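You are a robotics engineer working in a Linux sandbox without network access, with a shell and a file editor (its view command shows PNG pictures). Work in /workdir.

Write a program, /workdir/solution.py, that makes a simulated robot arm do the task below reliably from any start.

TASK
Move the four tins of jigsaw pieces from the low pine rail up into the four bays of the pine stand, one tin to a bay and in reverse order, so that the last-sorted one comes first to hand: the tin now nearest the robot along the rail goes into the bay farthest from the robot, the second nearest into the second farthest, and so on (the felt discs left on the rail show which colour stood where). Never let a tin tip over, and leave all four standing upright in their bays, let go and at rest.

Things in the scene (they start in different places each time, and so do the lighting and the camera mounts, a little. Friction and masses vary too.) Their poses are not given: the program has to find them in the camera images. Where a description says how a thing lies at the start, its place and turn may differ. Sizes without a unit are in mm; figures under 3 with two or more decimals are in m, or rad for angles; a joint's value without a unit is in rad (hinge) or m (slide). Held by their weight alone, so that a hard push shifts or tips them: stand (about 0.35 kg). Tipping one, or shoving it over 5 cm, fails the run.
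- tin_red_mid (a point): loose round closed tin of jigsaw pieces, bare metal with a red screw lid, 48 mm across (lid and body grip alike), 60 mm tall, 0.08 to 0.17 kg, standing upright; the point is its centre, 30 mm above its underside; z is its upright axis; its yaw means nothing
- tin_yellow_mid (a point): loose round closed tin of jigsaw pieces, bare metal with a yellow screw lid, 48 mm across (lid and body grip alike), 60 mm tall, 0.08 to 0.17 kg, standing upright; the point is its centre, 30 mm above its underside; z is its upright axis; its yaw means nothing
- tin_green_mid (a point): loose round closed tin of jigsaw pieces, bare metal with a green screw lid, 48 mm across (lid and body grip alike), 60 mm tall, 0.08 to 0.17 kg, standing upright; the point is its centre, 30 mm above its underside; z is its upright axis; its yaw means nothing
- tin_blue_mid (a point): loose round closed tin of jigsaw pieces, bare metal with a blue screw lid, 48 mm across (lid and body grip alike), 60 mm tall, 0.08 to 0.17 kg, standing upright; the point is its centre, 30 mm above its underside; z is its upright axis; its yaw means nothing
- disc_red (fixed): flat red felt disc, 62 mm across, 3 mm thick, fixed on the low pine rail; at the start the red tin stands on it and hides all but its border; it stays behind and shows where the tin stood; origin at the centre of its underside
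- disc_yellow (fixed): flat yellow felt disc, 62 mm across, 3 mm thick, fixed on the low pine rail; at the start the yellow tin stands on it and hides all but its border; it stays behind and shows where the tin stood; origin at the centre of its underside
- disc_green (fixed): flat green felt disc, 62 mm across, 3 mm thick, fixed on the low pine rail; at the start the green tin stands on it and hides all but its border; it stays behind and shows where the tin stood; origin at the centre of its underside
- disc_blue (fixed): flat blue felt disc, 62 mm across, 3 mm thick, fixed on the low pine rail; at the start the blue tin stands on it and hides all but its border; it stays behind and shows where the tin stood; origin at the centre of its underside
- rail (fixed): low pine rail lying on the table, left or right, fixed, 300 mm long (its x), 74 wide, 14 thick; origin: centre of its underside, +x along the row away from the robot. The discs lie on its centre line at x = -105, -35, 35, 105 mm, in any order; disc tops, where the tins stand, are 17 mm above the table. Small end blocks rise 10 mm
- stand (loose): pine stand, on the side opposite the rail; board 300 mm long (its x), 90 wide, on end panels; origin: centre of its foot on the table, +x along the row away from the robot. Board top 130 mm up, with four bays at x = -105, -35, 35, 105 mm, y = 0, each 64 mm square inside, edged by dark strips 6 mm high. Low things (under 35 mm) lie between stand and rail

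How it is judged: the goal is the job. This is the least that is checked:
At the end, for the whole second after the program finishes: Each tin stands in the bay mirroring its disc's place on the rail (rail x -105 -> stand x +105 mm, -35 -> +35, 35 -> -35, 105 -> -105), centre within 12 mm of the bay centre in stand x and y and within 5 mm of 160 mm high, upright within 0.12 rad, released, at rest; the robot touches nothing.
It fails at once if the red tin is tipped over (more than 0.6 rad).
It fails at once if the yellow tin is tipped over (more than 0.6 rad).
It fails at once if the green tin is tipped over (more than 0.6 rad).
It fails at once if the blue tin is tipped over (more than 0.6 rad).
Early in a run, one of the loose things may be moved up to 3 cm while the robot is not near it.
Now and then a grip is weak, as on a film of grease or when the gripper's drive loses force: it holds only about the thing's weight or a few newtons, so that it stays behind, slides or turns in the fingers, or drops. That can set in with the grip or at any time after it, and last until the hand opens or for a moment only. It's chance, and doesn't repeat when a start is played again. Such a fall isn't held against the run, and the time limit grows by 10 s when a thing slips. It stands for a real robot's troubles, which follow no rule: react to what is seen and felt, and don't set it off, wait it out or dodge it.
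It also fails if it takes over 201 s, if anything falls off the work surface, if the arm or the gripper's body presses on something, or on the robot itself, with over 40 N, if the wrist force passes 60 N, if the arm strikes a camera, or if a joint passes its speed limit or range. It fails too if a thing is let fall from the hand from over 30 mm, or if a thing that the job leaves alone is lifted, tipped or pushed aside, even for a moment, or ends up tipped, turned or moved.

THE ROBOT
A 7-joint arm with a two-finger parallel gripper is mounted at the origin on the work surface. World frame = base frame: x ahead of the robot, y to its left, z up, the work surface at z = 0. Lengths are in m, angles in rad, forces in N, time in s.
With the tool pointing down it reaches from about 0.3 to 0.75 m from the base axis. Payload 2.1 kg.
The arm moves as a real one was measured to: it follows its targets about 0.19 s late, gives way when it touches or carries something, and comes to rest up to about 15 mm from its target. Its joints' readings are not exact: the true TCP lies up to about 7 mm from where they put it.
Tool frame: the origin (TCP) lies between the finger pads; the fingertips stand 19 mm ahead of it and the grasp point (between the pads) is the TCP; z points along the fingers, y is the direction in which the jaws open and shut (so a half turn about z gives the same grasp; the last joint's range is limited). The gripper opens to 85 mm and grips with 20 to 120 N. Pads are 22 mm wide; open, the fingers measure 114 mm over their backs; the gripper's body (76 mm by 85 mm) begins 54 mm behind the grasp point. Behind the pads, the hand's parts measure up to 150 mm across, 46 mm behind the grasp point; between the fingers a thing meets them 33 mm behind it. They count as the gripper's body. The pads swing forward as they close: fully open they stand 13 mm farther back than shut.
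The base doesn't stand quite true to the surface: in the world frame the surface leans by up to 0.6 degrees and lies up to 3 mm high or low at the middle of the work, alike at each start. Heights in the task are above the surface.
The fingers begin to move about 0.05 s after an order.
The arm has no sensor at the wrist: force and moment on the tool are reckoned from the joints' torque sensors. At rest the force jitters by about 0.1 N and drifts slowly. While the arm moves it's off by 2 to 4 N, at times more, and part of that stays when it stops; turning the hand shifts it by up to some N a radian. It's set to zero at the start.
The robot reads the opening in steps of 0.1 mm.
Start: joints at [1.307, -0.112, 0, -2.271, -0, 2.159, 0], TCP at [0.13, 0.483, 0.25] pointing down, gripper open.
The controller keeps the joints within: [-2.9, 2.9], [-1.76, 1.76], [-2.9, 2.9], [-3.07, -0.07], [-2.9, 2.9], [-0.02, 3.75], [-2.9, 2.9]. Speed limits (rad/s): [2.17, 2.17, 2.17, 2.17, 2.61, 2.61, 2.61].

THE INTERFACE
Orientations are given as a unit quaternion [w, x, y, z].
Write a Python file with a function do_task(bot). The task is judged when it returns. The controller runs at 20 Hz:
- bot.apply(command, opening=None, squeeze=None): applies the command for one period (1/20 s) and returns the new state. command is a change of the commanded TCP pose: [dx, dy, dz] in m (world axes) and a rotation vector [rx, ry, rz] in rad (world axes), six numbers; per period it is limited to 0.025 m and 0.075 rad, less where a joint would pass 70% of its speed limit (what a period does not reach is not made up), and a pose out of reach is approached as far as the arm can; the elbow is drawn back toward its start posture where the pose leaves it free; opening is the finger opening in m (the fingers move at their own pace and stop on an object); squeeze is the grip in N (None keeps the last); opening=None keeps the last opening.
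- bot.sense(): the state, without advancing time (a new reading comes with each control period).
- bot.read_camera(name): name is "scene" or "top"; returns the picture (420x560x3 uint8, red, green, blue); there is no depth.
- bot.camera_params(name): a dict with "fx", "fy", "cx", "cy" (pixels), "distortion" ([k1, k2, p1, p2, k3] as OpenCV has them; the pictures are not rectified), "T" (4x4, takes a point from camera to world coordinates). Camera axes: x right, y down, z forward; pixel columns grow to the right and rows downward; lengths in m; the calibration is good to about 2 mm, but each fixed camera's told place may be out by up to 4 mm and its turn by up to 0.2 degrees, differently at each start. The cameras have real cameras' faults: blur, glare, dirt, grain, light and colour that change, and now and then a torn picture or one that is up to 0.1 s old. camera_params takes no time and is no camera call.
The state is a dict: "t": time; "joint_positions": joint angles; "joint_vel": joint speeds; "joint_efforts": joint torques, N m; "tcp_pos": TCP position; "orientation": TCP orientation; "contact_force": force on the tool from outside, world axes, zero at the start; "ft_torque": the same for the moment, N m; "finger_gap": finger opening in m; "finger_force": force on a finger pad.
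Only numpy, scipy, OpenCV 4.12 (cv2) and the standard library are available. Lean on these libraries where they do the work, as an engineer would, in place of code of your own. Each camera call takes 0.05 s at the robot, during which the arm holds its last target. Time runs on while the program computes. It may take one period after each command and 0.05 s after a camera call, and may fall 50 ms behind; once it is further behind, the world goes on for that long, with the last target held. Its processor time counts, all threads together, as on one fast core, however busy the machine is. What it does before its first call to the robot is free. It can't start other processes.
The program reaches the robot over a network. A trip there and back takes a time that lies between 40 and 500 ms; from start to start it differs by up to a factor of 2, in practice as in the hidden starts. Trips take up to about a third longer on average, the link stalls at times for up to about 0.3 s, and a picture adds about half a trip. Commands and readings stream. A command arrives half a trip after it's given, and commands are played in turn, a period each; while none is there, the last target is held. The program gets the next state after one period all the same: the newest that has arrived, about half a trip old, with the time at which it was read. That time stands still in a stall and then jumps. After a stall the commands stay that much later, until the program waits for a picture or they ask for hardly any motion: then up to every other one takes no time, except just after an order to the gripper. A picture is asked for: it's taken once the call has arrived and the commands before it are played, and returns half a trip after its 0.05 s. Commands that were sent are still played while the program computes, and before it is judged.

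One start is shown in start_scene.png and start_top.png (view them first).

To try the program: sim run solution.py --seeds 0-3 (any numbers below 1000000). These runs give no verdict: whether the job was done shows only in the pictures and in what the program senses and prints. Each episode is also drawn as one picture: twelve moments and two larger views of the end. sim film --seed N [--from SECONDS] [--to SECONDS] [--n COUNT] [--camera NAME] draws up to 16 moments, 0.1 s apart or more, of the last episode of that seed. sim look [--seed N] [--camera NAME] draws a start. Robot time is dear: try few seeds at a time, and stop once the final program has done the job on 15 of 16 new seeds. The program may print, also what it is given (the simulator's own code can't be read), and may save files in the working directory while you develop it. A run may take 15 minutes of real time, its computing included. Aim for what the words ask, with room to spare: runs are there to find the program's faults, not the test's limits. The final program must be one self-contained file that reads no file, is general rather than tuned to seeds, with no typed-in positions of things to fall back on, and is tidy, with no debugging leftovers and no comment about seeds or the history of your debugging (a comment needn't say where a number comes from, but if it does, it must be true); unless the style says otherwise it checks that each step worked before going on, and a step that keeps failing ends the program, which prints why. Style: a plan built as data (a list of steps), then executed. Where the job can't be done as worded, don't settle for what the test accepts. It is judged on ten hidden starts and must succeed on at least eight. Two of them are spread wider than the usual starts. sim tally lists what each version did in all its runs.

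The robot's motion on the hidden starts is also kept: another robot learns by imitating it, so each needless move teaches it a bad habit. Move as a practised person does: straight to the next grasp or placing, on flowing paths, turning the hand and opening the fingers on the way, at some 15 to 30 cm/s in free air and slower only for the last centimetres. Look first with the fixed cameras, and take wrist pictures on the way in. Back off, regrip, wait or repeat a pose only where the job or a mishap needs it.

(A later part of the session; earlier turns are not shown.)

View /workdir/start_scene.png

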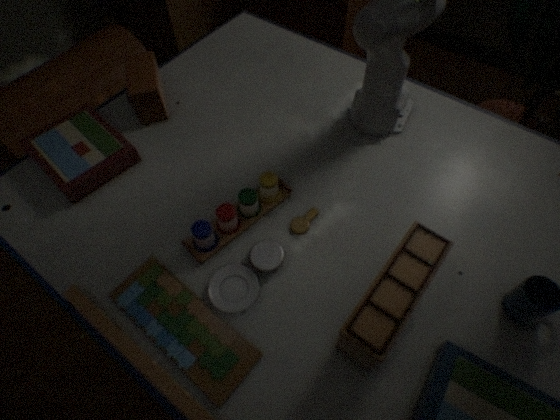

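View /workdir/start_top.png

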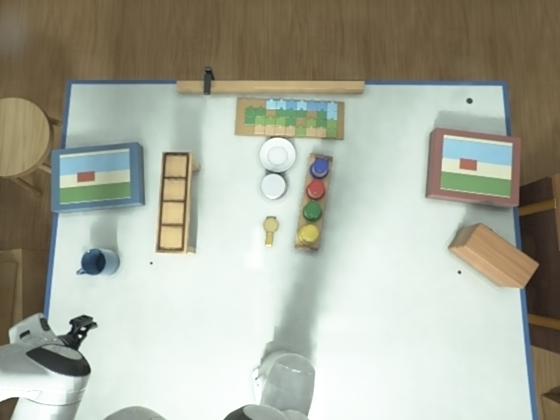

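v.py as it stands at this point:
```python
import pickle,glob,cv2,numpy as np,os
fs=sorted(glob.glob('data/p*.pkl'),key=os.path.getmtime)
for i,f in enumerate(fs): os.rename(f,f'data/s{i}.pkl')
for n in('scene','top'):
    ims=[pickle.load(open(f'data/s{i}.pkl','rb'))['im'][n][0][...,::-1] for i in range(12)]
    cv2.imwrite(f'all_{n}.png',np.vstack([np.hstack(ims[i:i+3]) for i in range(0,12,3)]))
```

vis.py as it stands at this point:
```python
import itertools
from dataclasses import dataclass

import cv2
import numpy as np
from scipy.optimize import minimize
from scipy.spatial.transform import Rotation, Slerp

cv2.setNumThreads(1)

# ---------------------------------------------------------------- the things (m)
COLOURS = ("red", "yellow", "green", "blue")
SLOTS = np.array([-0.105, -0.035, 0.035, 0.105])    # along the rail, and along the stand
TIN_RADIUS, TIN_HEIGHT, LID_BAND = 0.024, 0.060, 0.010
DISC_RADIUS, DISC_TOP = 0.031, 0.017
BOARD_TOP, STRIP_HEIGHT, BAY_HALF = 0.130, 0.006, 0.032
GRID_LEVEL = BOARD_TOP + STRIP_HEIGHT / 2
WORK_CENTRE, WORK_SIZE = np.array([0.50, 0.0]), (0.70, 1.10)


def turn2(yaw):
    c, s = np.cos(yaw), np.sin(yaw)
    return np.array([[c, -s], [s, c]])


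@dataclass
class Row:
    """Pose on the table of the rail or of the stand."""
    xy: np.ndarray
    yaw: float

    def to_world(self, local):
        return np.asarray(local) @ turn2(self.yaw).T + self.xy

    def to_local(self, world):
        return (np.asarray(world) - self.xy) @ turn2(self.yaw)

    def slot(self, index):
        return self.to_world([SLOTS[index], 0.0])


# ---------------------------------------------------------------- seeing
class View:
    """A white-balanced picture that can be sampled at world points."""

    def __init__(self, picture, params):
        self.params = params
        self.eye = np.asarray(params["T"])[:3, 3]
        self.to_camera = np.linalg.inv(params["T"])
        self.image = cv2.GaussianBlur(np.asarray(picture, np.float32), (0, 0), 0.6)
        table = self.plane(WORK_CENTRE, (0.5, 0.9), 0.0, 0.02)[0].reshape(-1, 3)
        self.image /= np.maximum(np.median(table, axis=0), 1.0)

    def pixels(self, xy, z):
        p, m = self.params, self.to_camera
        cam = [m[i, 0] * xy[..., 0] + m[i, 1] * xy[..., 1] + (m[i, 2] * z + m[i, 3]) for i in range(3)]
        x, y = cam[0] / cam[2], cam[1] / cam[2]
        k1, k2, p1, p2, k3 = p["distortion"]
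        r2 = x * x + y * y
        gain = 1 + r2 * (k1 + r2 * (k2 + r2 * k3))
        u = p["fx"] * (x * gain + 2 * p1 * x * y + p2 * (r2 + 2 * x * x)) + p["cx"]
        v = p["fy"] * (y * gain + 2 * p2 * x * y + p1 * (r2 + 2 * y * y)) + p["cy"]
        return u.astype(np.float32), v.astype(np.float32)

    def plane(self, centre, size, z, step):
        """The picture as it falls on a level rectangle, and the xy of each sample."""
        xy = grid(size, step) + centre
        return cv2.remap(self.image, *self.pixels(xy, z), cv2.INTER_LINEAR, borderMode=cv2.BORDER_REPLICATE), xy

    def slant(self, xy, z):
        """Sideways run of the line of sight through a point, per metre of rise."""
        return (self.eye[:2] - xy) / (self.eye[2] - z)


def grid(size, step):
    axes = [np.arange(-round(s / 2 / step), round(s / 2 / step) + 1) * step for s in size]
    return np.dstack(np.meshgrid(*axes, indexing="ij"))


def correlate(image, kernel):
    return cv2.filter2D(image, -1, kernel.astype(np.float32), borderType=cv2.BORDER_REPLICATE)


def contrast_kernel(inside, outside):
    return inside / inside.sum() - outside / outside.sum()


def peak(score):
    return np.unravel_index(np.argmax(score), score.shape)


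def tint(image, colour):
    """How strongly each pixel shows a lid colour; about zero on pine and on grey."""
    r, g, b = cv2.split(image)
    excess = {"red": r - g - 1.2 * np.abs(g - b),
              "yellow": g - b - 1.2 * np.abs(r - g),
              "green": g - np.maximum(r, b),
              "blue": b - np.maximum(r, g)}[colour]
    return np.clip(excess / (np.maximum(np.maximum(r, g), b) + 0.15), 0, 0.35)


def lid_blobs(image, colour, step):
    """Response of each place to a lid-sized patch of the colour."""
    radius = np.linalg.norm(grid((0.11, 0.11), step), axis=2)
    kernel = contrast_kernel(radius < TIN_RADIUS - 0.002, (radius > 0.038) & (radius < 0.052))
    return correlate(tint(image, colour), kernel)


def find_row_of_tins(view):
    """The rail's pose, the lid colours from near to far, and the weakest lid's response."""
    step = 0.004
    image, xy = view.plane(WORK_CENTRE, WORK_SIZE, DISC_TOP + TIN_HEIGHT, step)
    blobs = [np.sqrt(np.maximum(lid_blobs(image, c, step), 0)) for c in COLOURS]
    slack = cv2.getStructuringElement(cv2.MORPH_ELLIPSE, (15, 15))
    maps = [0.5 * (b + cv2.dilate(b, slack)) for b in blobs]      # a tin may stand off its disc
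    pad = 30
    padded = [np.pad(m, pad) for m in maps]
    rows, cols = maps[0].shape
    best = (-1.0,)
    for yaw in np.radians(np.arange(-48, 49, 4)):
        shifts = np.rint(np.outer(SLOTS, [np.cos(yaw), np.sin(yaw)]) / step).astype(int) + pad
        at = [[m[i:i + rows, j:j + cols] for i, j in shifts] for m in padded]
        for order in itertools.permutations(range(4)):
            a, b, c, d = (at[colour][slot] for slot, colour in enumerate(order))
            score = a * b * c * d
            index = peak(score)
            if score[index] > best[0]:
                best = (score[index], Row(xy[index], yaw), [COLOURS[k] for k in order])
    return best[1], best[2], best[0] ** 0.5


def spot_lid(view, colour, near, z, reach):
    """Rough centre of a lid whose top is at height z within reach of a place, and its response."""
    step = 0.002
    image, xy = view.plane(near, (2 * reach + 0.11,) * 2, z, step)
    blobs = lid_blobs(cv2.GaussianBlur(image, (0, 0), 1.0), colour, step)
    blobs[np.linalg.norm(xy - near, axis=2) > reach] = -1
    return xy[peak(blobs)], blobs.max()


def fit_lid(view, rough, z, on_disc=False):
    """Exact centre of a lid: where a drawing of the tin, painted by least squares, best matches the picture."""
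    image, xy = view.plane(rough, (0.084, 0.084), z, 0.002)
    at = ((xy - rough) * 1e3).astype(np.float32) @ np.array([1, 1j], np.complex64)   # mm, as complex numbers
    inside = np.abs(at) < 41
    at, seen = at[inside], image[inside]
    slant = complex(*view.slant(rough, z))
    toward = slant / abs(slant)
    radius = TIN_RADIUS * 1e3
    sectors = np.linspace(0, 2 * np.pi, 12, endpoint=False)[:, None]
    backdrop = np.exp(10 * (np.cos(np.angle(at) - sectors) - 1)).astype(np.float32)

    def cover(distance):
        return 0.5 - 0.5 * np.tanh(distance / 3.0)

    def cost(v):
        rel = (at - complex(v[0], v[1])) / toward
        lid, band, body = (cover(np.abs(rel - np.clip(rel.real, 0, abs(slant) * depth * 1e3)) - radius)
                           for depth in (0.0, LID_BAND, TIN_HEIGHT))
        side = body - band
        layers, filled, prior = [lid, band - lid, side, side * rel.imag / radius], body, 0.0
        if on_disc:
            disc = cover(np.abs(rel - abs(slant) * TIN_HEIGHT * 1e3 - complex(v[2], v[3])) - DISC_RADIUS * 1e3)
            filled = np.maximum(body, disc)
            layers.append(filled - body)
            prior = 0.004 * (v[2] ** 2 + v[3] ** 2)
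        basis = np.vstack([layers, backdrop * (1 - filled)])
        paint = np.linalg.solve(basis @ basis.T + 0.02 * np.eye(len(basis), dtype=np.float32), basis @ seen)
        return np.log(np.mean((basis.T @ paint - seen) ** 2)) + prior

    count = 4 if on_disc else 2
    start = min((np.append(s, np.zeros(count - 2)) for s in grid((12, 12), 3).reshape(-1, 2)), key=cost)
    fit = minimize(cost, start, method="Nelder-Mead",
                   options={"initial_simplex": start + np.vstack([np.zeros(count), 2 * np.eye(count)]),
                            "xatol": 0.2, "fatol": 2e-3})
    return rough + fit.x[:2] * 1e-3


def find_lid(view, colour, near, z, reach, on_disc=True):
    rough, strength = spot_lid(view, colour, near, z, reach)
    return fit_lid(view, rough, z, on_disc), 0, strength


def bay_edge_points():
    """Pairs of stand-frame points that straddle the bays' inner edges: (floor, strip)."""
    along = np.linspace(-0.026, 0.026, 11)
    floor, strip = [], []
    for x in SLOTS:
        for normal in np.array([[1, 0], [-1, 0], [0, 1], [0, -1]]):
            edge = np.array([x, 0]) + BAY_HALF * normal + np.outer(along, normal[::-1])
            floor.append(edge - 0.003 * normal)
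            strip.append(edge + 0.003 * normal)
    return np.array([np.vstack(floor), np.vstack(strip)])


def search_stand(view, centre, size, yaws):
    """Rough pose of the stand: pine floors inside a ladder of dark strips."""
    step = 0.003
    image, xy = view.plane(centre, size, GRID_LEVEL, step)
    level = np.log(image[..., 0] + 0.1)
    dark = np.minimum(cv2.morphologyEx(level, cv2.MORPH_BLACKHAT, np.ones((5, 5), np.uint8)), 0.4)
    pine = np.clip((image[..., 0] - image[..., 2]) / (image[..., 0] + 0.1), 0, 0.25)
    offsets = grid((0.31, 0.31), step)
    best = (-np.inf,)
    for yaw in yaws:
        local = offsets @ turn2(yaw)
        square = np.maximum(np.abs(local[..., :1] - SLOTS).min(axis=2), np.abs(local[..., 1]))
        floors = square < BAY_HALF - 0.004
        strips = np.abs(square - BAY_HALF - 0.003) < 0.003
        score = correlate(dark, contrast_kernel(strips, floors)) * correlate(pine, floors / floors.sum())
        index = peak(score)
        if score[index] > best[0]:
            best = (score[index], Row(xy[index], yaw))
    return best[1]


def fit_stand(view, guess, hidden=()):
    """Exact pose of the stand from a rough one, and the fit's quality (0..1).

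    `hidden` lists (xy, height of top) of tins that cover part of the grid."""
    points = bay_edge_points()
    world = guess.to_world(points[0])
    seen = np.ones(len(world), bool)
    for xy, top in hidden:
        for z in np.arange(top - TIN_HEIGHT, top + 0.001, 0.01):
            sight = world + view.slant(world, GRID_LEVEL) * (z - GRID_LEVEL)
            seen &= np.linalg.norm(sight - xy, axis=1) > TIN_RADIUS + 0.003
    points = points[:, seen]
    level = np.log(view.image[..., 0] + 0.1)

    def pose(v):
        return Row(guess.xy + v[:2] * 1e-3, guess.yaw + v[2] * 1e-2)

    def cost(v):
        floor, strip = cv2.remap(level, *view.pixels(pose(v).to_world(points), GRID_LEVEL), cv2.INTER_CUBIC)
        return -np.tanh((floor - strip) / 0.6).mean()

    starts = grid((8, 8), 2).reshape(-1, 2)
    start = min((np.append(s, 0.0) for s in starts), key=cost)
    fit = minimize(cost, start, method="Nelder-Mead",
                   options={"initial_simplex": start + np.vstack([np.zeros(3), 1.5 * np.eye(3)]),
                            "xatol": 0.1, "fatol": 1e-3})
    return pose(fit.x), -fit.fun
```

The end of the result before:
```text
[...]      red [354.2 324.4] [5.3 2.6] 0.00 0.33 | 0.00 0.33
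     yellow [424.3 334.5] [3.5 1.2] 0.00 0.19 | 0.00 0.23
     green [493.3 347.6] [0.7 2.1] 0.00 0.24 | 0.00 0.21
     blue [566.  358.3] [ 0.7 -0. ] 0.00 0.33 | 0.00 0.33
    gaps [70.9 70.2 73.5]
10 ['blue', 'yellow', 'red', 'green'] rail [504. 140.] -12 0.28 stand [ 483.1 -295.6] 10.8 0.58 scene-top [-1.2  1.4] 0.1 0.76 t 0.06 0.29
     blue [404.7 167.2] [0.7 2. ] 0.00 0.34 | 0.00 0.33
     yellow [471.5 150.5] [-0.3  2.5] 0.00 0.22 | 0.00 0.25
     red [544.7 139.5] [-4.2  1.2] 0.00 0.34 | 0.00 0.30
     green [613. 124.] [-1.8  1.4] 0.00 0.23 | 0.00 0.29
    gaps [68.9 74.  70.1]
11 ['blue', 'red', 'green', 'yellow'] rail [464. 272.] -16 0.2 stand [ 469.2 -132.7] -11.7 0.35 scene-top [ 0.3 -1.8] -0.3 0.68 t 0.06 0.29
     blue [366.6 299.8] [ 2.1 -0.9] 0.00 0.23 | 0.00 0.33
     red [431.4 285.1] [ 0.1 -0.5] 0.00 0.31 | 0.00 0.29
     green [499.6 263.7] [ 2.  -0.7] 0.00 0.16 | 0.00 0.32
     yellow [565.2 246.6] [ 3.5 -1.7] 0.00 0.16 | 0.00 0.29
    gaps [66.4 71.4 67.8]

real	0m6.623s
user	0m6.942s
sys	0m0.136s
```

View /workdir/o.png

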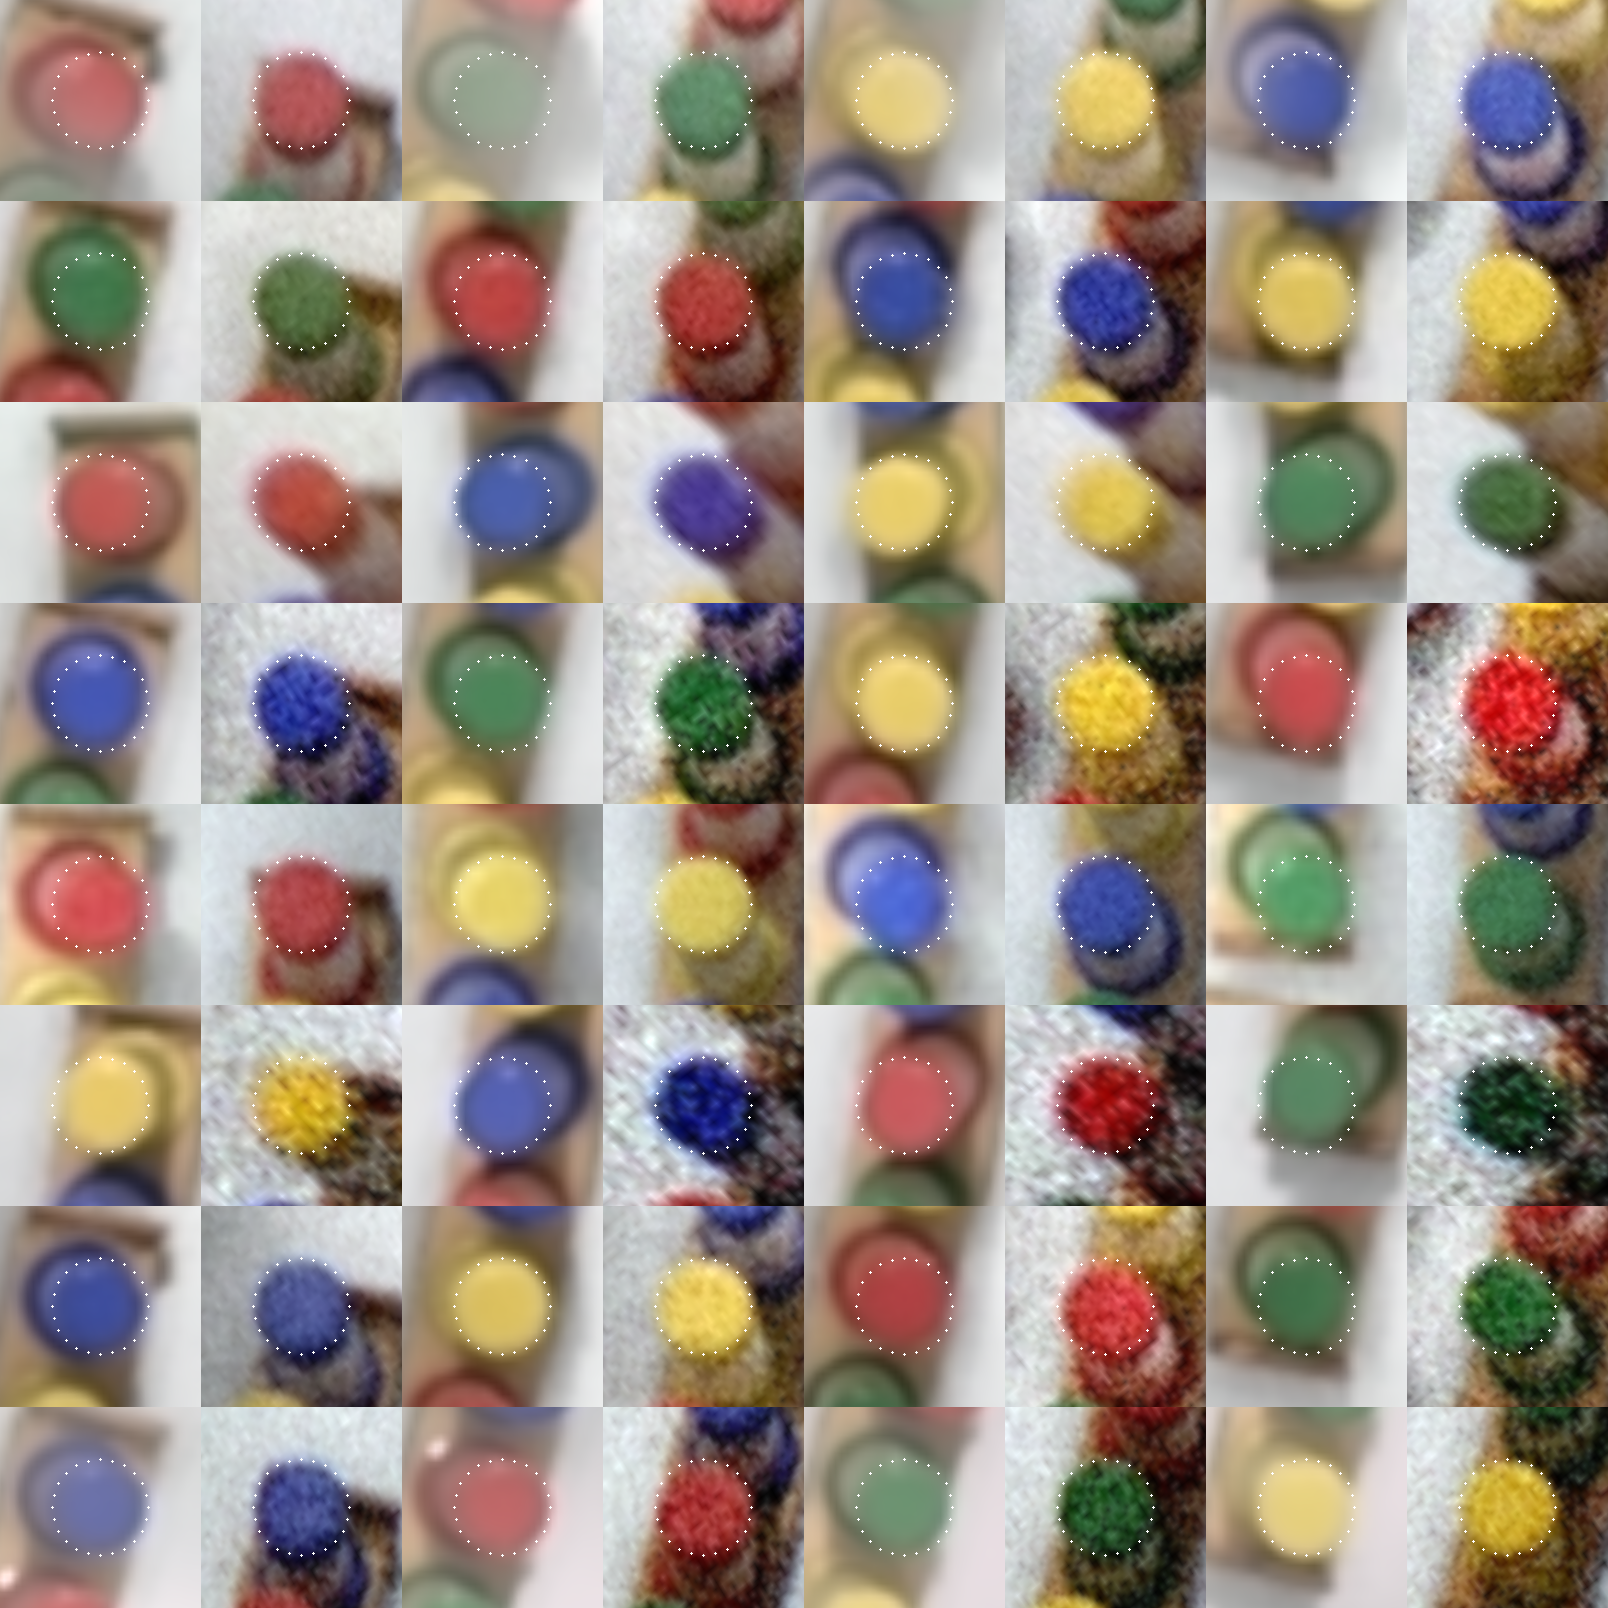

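```bash
cd /workdir; cat > kin.py <<'E'
import numpy as np
from scipy.optimize import least_squares
from scipy.spatial.transform import Rotation as R
DH=[(0,.333,0),(0,0,-1),(0,.316,1),(.0825,0,1),(-.0825,.384,-1),(0,0,1),(.088,.107,1)]
def fk(q,L=0):
    T=np.eye(4)
    for (a,d,al),t in zip(DH,q):
        al*=np.pi/2;ca,sa,c,s=np.cos(al),np.sin(al),np.cos(t),np.sin(t)
        T=T@np.array([[c,-s,0,a],[s*ca,c*ca,-sa,-sa*d],[s*sa,c*sa,ca,ca*d],[0,0,0,1]])
    T[:3,3]+=L*T[:3,2];return T
q0=np.array([1.307,-.1113,0,-2.2714,0,2.1592,0])
L=fk(q0)[2,3]-.25
if __name__=='__main__':
  print(fk(q0,L),L)
  for r,z in((.33,.06),(.36,.06),(.4,.06),(.43,.06),(.33,.2),(.38,.2),(.75,.2),(.8,.2),(.8,.06)):
    for lean in(0,15,25):
        def f(v):
            T=fk([0,v[0],0,v[1],0,v[2],0],L);return [T[0,3]-r,T[2,3]-z,T[0,2]-np.sin(np.radians(lean))]
        s=least_squares(f,[0,-2,2]);print(r,z,lean,s.x.round(2),round(s.cost,5))
E
python3 kin.py
cat > t3.py <<'E'
import numpy as np,pickle,itertools
src=open('vis.py').read()
import vis
D=[]
for i in range(12):
    d=pickle.load(open(f'data/s{i}.pkl','rb'))
    v=vis.View(d['im']['top'][0],d['p']['top']);w=vis.View(d['im']['scene'][0],d['p']['scene'])
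    rail,order,q=vis.find_row_of_tins(v)
    D.append((v,w,[(vis.spot_lid(v,c,rail.slot(k),.077,.04)[0],vis.spot_lid(w,c,rail.slot(k),.077,.04)[0]) for k,c in enumerate(order)]))
for rad,bl,(ns,kap),win in itertools.product((24,23),(3.,4.),((12,10),(18,22)),(41,36)):
    g={'__name__':'vis'};exec(src.replace('radius = TIN_RADIUS * 1e3',f'radius={rad}').replace('distance / 3.0',f'distance/{bl}').replace('np.pi, 12,',f'np.pi, {ns},').replace('np.exp(10 *',f'np.exp({kap} *').replace('< 41',f'< {win}'),g)
    E=np.array([[g['fit_lid'](w,b,.077,True)-g['fit_lid'](v,a,.077,True) for a,b in L] for v,w,L in D])*1e3
    r=E-E.mean(1,keepdims=True);print(rad,bl,ns,win,r.std().round(2),abs(r).max().round(1),E.mean((0,1)).round(1))
E
OMP_NUM_THREADS=1 python3 t3.py
```

```text
[[ 2.60747317e-01  9.65407055e-01 -2.34672649e-04  1.30305409e-01]
 [ 9.65406664e-01 -2.60747423e-01 -8.68866232e-04  4.82450641e-01]
 [-8.99999879e-04  1.21706911e-16 -9.99999595e-01  2.50000062e-01]
 [ 0.00000000e+00  0.00000000e+00  0.00000000e+00  1.00000000e+00]] 0.15429306634344486
0.33 0.06 0 [-0.14 -2.95  2.81] 0.0
0.33 0.06 15 [-0.14 -3.13  3.26] 0.0
0.33 0.06 25 [-2.69 -4.01  1.76] 0.0
0.36 0.06 0 [-0.06 -2.85  2.79] 0.0
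0.36 0.06 15 [-0.07 -3.04  3.23] 0.0
0.36 0.06 25 [ 0.04 -3.12  3.6 ] 0.0
0.4 0.06 0 [ 0.03 -2.73  2.76] 0.0
0.4 0.06 15 [ 0.01 -2.92  3.19] 0.0
0.4 0.06 25 [ 0.09 -3.01  3.54] 0.0
0.43 0.06 0 [ 0.1  -2.63  2.73] 0.0
0.43 0.06 15 [ 0.07 -2.83  3.16] 0.0
0.43 0.06 25 [ 0.14 -2.92  3.49] 0.0
0.33 0.2 0 [-0.59 -2.85  2.26] 0.0
0.33 0.2 15 [-0.81 -3.07  2.53] 0.0
0.33 0.2 25 [-0.94 -3.22  2.72] 0.0
0.38 0.2 0 [-0.41 -2.71  2.3 ] 0.0
0.38 0.2 15 [-0.57 -2.93  2.62] 0.0
0.38 0.2 25 [-0.65 -3.07  2.86] 0.0
0.75 0.2 0 [ 0.73 -1.18  1.91] 0.0
0.75 0.2 15 [ 0.52 -1.62  2.4 ] 0.0
0.75 0.2 25 [ 0.45 -1.81  2.7 ] 0.0
0.8 0.2 0 [ 1.14 -0.47  1.61] 1e-05
0.8 0.2 15 [ 0.7  -1.33  2.28] 0.0
0.8 0.2 25 [ 0.6  -1.57  2.61] 0.0
0.8 0.06 0 [ 1.18 -0.75  1.93] 0.0
0.8 0.06 15 [ 0.89 -1.36  2.52] 0.0
0.8 0.06 25 [ 0.83 -1.57  2.83] 0.0
24 3.0 12 41 1.41 5.2 [-1.7 -0.1]
24 3.0 12 36 1.19 4.6 [-0.6  0.2]
24 3.0 18 41 1.37 5.0 [-1.7  0.1]
24 3.0 18 36 1.24 4.6 [-0.8  0.1]
24 4.0 12 41 1.39 4.5 [-1.9 -0. ]
24 4.0 12 36 1.85 12.2 [-1.2 -0.1]
24 4.0 18 41 1.37 4.1 [-1.9 -0. ]
24 4.0 18 36 1.85 12.1 [-1.2 -0.1]
23 3.0 12 41 1.09 4.5 [-2.5 -0.2]
23 3.0 12 36 1.76 11.3 [-1.5 -0.4]
23 3.0 18 41 1.1 4.3 [-2.5 -0.2]
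23 3.0 18 36 1.75 11.3 [-1.6 -0.5]
23 4.0 12 41 1.32 6.3 [-2.5 -0.4]
23 4.0 12 36 1.92 13.1 [-1.9 -0.5]
23 4.0 18 41 1.32 6.3 [-2.6 -0.4]
23 4.0 18 36 1.9 13.1 [-1.9 -0.5]
```

```bash
cd /workdir; sed -i 's/radius = TIN_RADIUS \* 1e3/radius = TIN_RADIUS * 1e3 - 0.5/; s/< 41/< 40/' vis.py
cat > rec.py <<'E'

_inner = do_task
def do_task(bot):
    import pickle, traceback
    log = {'steps': [], 'pics': [], 'p': {n: bot.camera_params(n) for n in ('scene', 'top')}, 's0': bot.sense()}
    class B:
        def sense(s): return bot.sense()
        def camera_params(s, n): return bot.camera_params(n)
        def apply(s, c, opening=None, squeeze=None):
            st = bot.apply(c, opening=opening, squeeze=squeeze); log['steps'].append((np.array(c), opening, st)); return st
        def read_camera(s, n):
            im = bot.read_camera(n); log['pics'].append((n, im, bot.sense(), len(log['steps']))); return im
    try:
        _inner(B())
    except Exception:
        print(traceback.format_exc())
    k = int(abs(log['p']['top']['T'][0][3] * 1e7)) % 100000
    pickle.dump(log, open(f'data/r{k}.pkl', 'wb')); print('saved', k)
E
cat > e1.py <<'E'

def hand(yaw,lean):
    return Rotation.from_euler('z',yaw)*Rotation.from_euler('y',-lean)*Rotation.from_euler('x',np.pi)
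def do_task(bot):
    np.set_printoptions(precision=1,suppress=True)
    s=bot.sense(); C={'p':s['tcp_pos'].copy(),'r':Rotation.from_quat(s['orientation'],scalar_first=True),'s':s}
    def look(n): return View(bot.read_camera(n),bot.camera_params(n))
    def move(p,r,T,**k):
        p0,r0=C['p'].copy(),C['r'];n=int(T*20);w=(r*r0.inv()).as_rotvec();u0=0
        for i in range(1,n+1):
            t=i/n;u=t**3*(10-15*t+6*t*t);C['s']=bot.apply(np.r_[(p-p0)*(u-u0),w*(u-u0)],**k);u0=u
        C['p']=np.array(p);C['r']=r
    def wait(T,**k):
        for i in range(int(T*20)):C['s']=bot.apply(np.zeros(6),**k)
    def servo(p,r,tag):
        for j in range(2):
            wait(1.0);s=C['s'];e=p-s['tcp_pos'];er=r*Rotation.from_quat(s['orientation'],scalar_first=True).inv()
            print(tag,round(s['t'],1),e*1e3,np.degrees(er.as_rotvec()),s['contact_force'])
            if j<1: move(C['p']+e,er*C['r'],.3)
    v=look('top');w=look('scene')
    rail,order,q=find_row_of_tins(v)
    st,sq=fit_stand(v,search_stand(v,WORK_CENTRE,WORK_SIZE,np.radians(np.arange(-45,46,3))))
    for k in range(2):
        a=find_lid(v,order[k],rail.slot(k),.077,.04)[0];lean=np.radians(20)
        r=hand(rail.yaw,lean)
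        move(np.r_[a,.25],r,2.5,opening=.085)
        move(np.r_[a,.12],r,1);servo(np.r_[a,.12],r,'hover');look('scene')
        move(C['p']-[0,0,.062],C['r'],1);servo(np.r_[a,.058],r,'grasp')
        wait(1,opening=0,squeeze=40);v=look('top');look('scene');print(C['s']['finger_gap'],C['s']['finger_force'])
        st,sq=fit_stand(v,search_stand(v,st.xy,(.36,.26),[st.yaw]))
        move(np.r_[a,.23],r,1.2);r=hand(st.yaw,lean);b=st.slot(3-k)
        move(np.r_[b,.23],r,2.2);move(np.r_[b,.195],r,.6);servo(np.r_[b,.195],r,'bay');look('scene');look('scene');look('top')
        f0=C['s']['contact_force'][2]
        for i in range(80):
            C['s']=bot.apply([0,0,-.00075,0,0,0]);C['p'][2]-=.00075
            if C['s']['contact_force'][2]-f0>6:break
        wait(.6);print('touch',(C['s']['tcp_pos']-np.r_[b,.171])*1e3,C['s']['contact_force']);look('scene')
        wait(.7,opening=.07);v=look('top')
        move(C['p']+[0,0,.08],C['r'],.8)
    move(np.r_[a,.25],hand(rail.yaw,lean),2);look('top');look('scene')
E
cat vis.py e1.py rec.py > x1.py; sim run x1.py --seeds 0-1
```

```text
seed 0: ran (56.23 s, 0.31 s of it while the program computed)
  peaks (forces smoothed over 0.04 s; joint_speed as a share of its limit): {'wrist_N': 6.65, 'joint_speed': 0.65}
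  printed:
    hover 5.7 [3.7 5.1 2.7] [ 1.1 -0.9  0.1] [  5.1 -11.    1.6]
    hover 7.0 [ 0.8 -0.4 -0.3] [ 0.2  0.1 -0. ] [ 4.1 -9.5  1.5]
    grasp 9.5 [-1.5  1.4 -2.5] [0.3 0.7 0.1] [  5.  -10.4   3. ]
    grasp 10.8 [-1.   0.  -1.4] [-0.1  0.5 -0.1] [ 5.5 -9.6  3.8]
    0.047152 41.637057065963745
    bay 17.9 [ 5.2 -3.3  6.2] [-0.4 -1.4  0.2] [ 4.8 -4.9  1.4]
    bay 19.2 [-1.5  0.1  2.9] [-0.2 -0.   0.2] [ 5.7 -5.6  0.3]
    touch [ 3.9 -0.8  4.2] [ 2.6 -6.8  8.1]
    hover 30.9 [3.4 5.6 2.5] [ 1.  -0.9  0.1] [  4.1 -11.1   3.4]
    hover 32.2 [ 0.7  0.4 -1.6] [0.2 0.2 0. ] [  5.5 -10.3   1.7]
    grasp 35.0 [-0.4  0.3 -2. ] [ 0.4  0.5 -0. ] [ 5.8 -9.4  3.7]
    grasp 36.3 [-2.  -0.1 -1.5] [ 0.1  0.7 -0.2] [  4.9 -10.1   4.4]
    0.047264 41.823649406433105
    bay 43.4 [ 3.5 -3.3  2.2] [-0.5 -1.1  0.1] [ 5.2 -4.  -0.1]
    bay 44.7 [ 1.1 -0.9  0.5] [-0.2 -0.1 -0.1] [ 3.8 -4.9  0.3]
    touch [ 4.2 -0.1  4.3] [ 3.5 -4.3 10. ]
    saved 53910
seed 1: stopped at 32.85 s: the force at the wrist passed 60 N (32.85 s, 0.29 s of it while the program computed)
  peaks (forces smoothed over 0.04 s; joint_speed as a share of its limit): {'wrist_N': 63.0, 'joint_speed': 0.69}
  printed:
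    hover 5.7 [ 27.9 -91.    1.7] [-1.2 -0.5 -0.1] [-7.9  0.7 -0.4]
    hover 7.0 [  8.9 -39.2  -0. ] [0.6 0.9 0.4] [-6.   1.8 -0.9]
    grasp 9.5 [ -3.6 -17.  -27.6] [ 5.1  0.9 -0.4] [-9.4  4.4 25.1]
    grasp 10.8 [ -6.5  32.9 -17. ] [3.8 3.  1.9] [-5.1 -7.7 26.4]
    0.009968 38.732969323173165
    bay 18.0 [ 35.6 -98.   50.2] [-1.3 -0.6 -0.2] [-8.5  3.1 -0.4]
    bay 19.2 [ -5.3 -15.5   7.4] [-0.1  2.   0.3] [-6.8 -0.5 -1.1]
    touch [  1.3  16.9 -15.8] [-11.    0.8   6.9]
    hover 32.1 [  -4.7 -104.9  -32.3] [-2.2 10.3  1.6] [-19.4   2.3  47. ]
seed 0 drawn, picture: /workdir/pics/film_14_0.png
seed 1 drawn, picture: /workdir/pics/film_14_1.png
2 run
```

```bash
cd /workdir; python3 -c "import matplotlib; print(matplotlib.__version__)"; cat > pl.py <<'E'
import pickle,numpy as np,cv2,sys
def plot(series,fn,W=1700,H=230):
    out=[]
    for name,t,Y in series:
        Y=np.array(Y,float).reshape(len(t),-1);im=np.full((H,W,3),255,'uint8');lo,hi=Y.min(),Y.max()+1e-9
        X=lambda a:(40+(a-t[0])/(t[-1]-t[0])*(W-50));Z=lambda y:H-10-(y-lo)/(hi-lo)*(H-20)
        for a in range(int(t[0])+1,int(t[-1])+1): cv2.line(im,(int(X(a)),0),(int(X(a)),H),(225,)*3);cv2.putText(im,str(a),(int(X(a)),H-2),0,.35,(0,0,0))
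        st=10**np.floor(np.log10((hi-lo)/2));st*=2 if (hi-lo)/st>10 else 1
        for y in np.arange(np.ceil(lo/st)*st,hi,st): cv2.line(im,(0,int(Z(y))),(W,int(Z(y))),(225,)*3);cv2.putText(im,'%g'%round(y,4),(0,int(Z(y))),0,.35,(0,0,0))
        for j in range(Y.shape[1]): cv2.polylines(im,[np.c_[X(np.array(t)),Z(Y[:,j])].astype('int32')],False,[(0,0,255),(0,160,0),(255,0,0),(0,0,0)][j%4],1,cv2.LINE_AA)
        cv2.putText(im,name,(60,14),0,.5,(0,0,0));out.append(im)
    cv2.imwrite(fn,np.vstack(out))
if __name__=='__main__':
    L=pickle.load(open(f'data/r{sys.argv[1]}.pkl','rb'));S=L['steps']
    t=np.array([s[2]['t'] for s in S]);cmd=L['s0']['tcp_pos']+np.cumsum([s[0][:3] for s in S],0);p=np.array([s[2]['tcp_pos'] for s in S])
    m=(t>float(sys.argv[2]))&(t<float(sys.argv[3]));g=lambda k:np.array([s[2][k] for s in S])[m]
    plot([('pos',t[m],p[m]*1e3),('cmd-pos',t[m],((cmd-p)*1e3).clip(-15,15)[m]),('speed',t[m],np.array([np.linalg.norm(s[0][:3])*20 for s in S])[m]),('F',t[m],g('contact_force')),('gap,force',t[m],np.c_[g('finger_gap')*1e3,g('finger_force')])],'o.png')
E
python3 pl.py 53910 0 28
cat > pics.py <<'E'
import pickle,numpy as np,cv2,sys
L=pickle.load(open(f'data/r{sys.argv[1]}.pkl','rb'));o=[]
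P=L['pics'];idx=[int(a) for a in sys.argv[2:]] or range(len(P))
for i in idx:
    n,im,s,k=P[i];im=(im*(220/np.percentile(im,95))).clip(0,255).astype('uint8')[...,::-1].copy();cv2.putText(im,f"{i} {s['t']:.1f}",(5,20),0,.6,(0,255,255));o.append(im)
while len(o)%3:o.append(o[0]*0)
cv2.imwrite('p.png',np.vstack([np.hstack(o[i:i+3]) for i in range(0,len(o),3)]))
E
python3 pics.py 53910 2 3 4 5 7 9 11 13 19
```

View /workdir/o.png

View /workdir/p.png

```text
Traceback (most recent call last):
  File "<string>", line 1, in <module>
    import matplotlib; print(matplotlib.__version__)
    ^^^^^^^^^^^^^^^^^
ModuleNotFoundError: No module named 'matplotlib'
```

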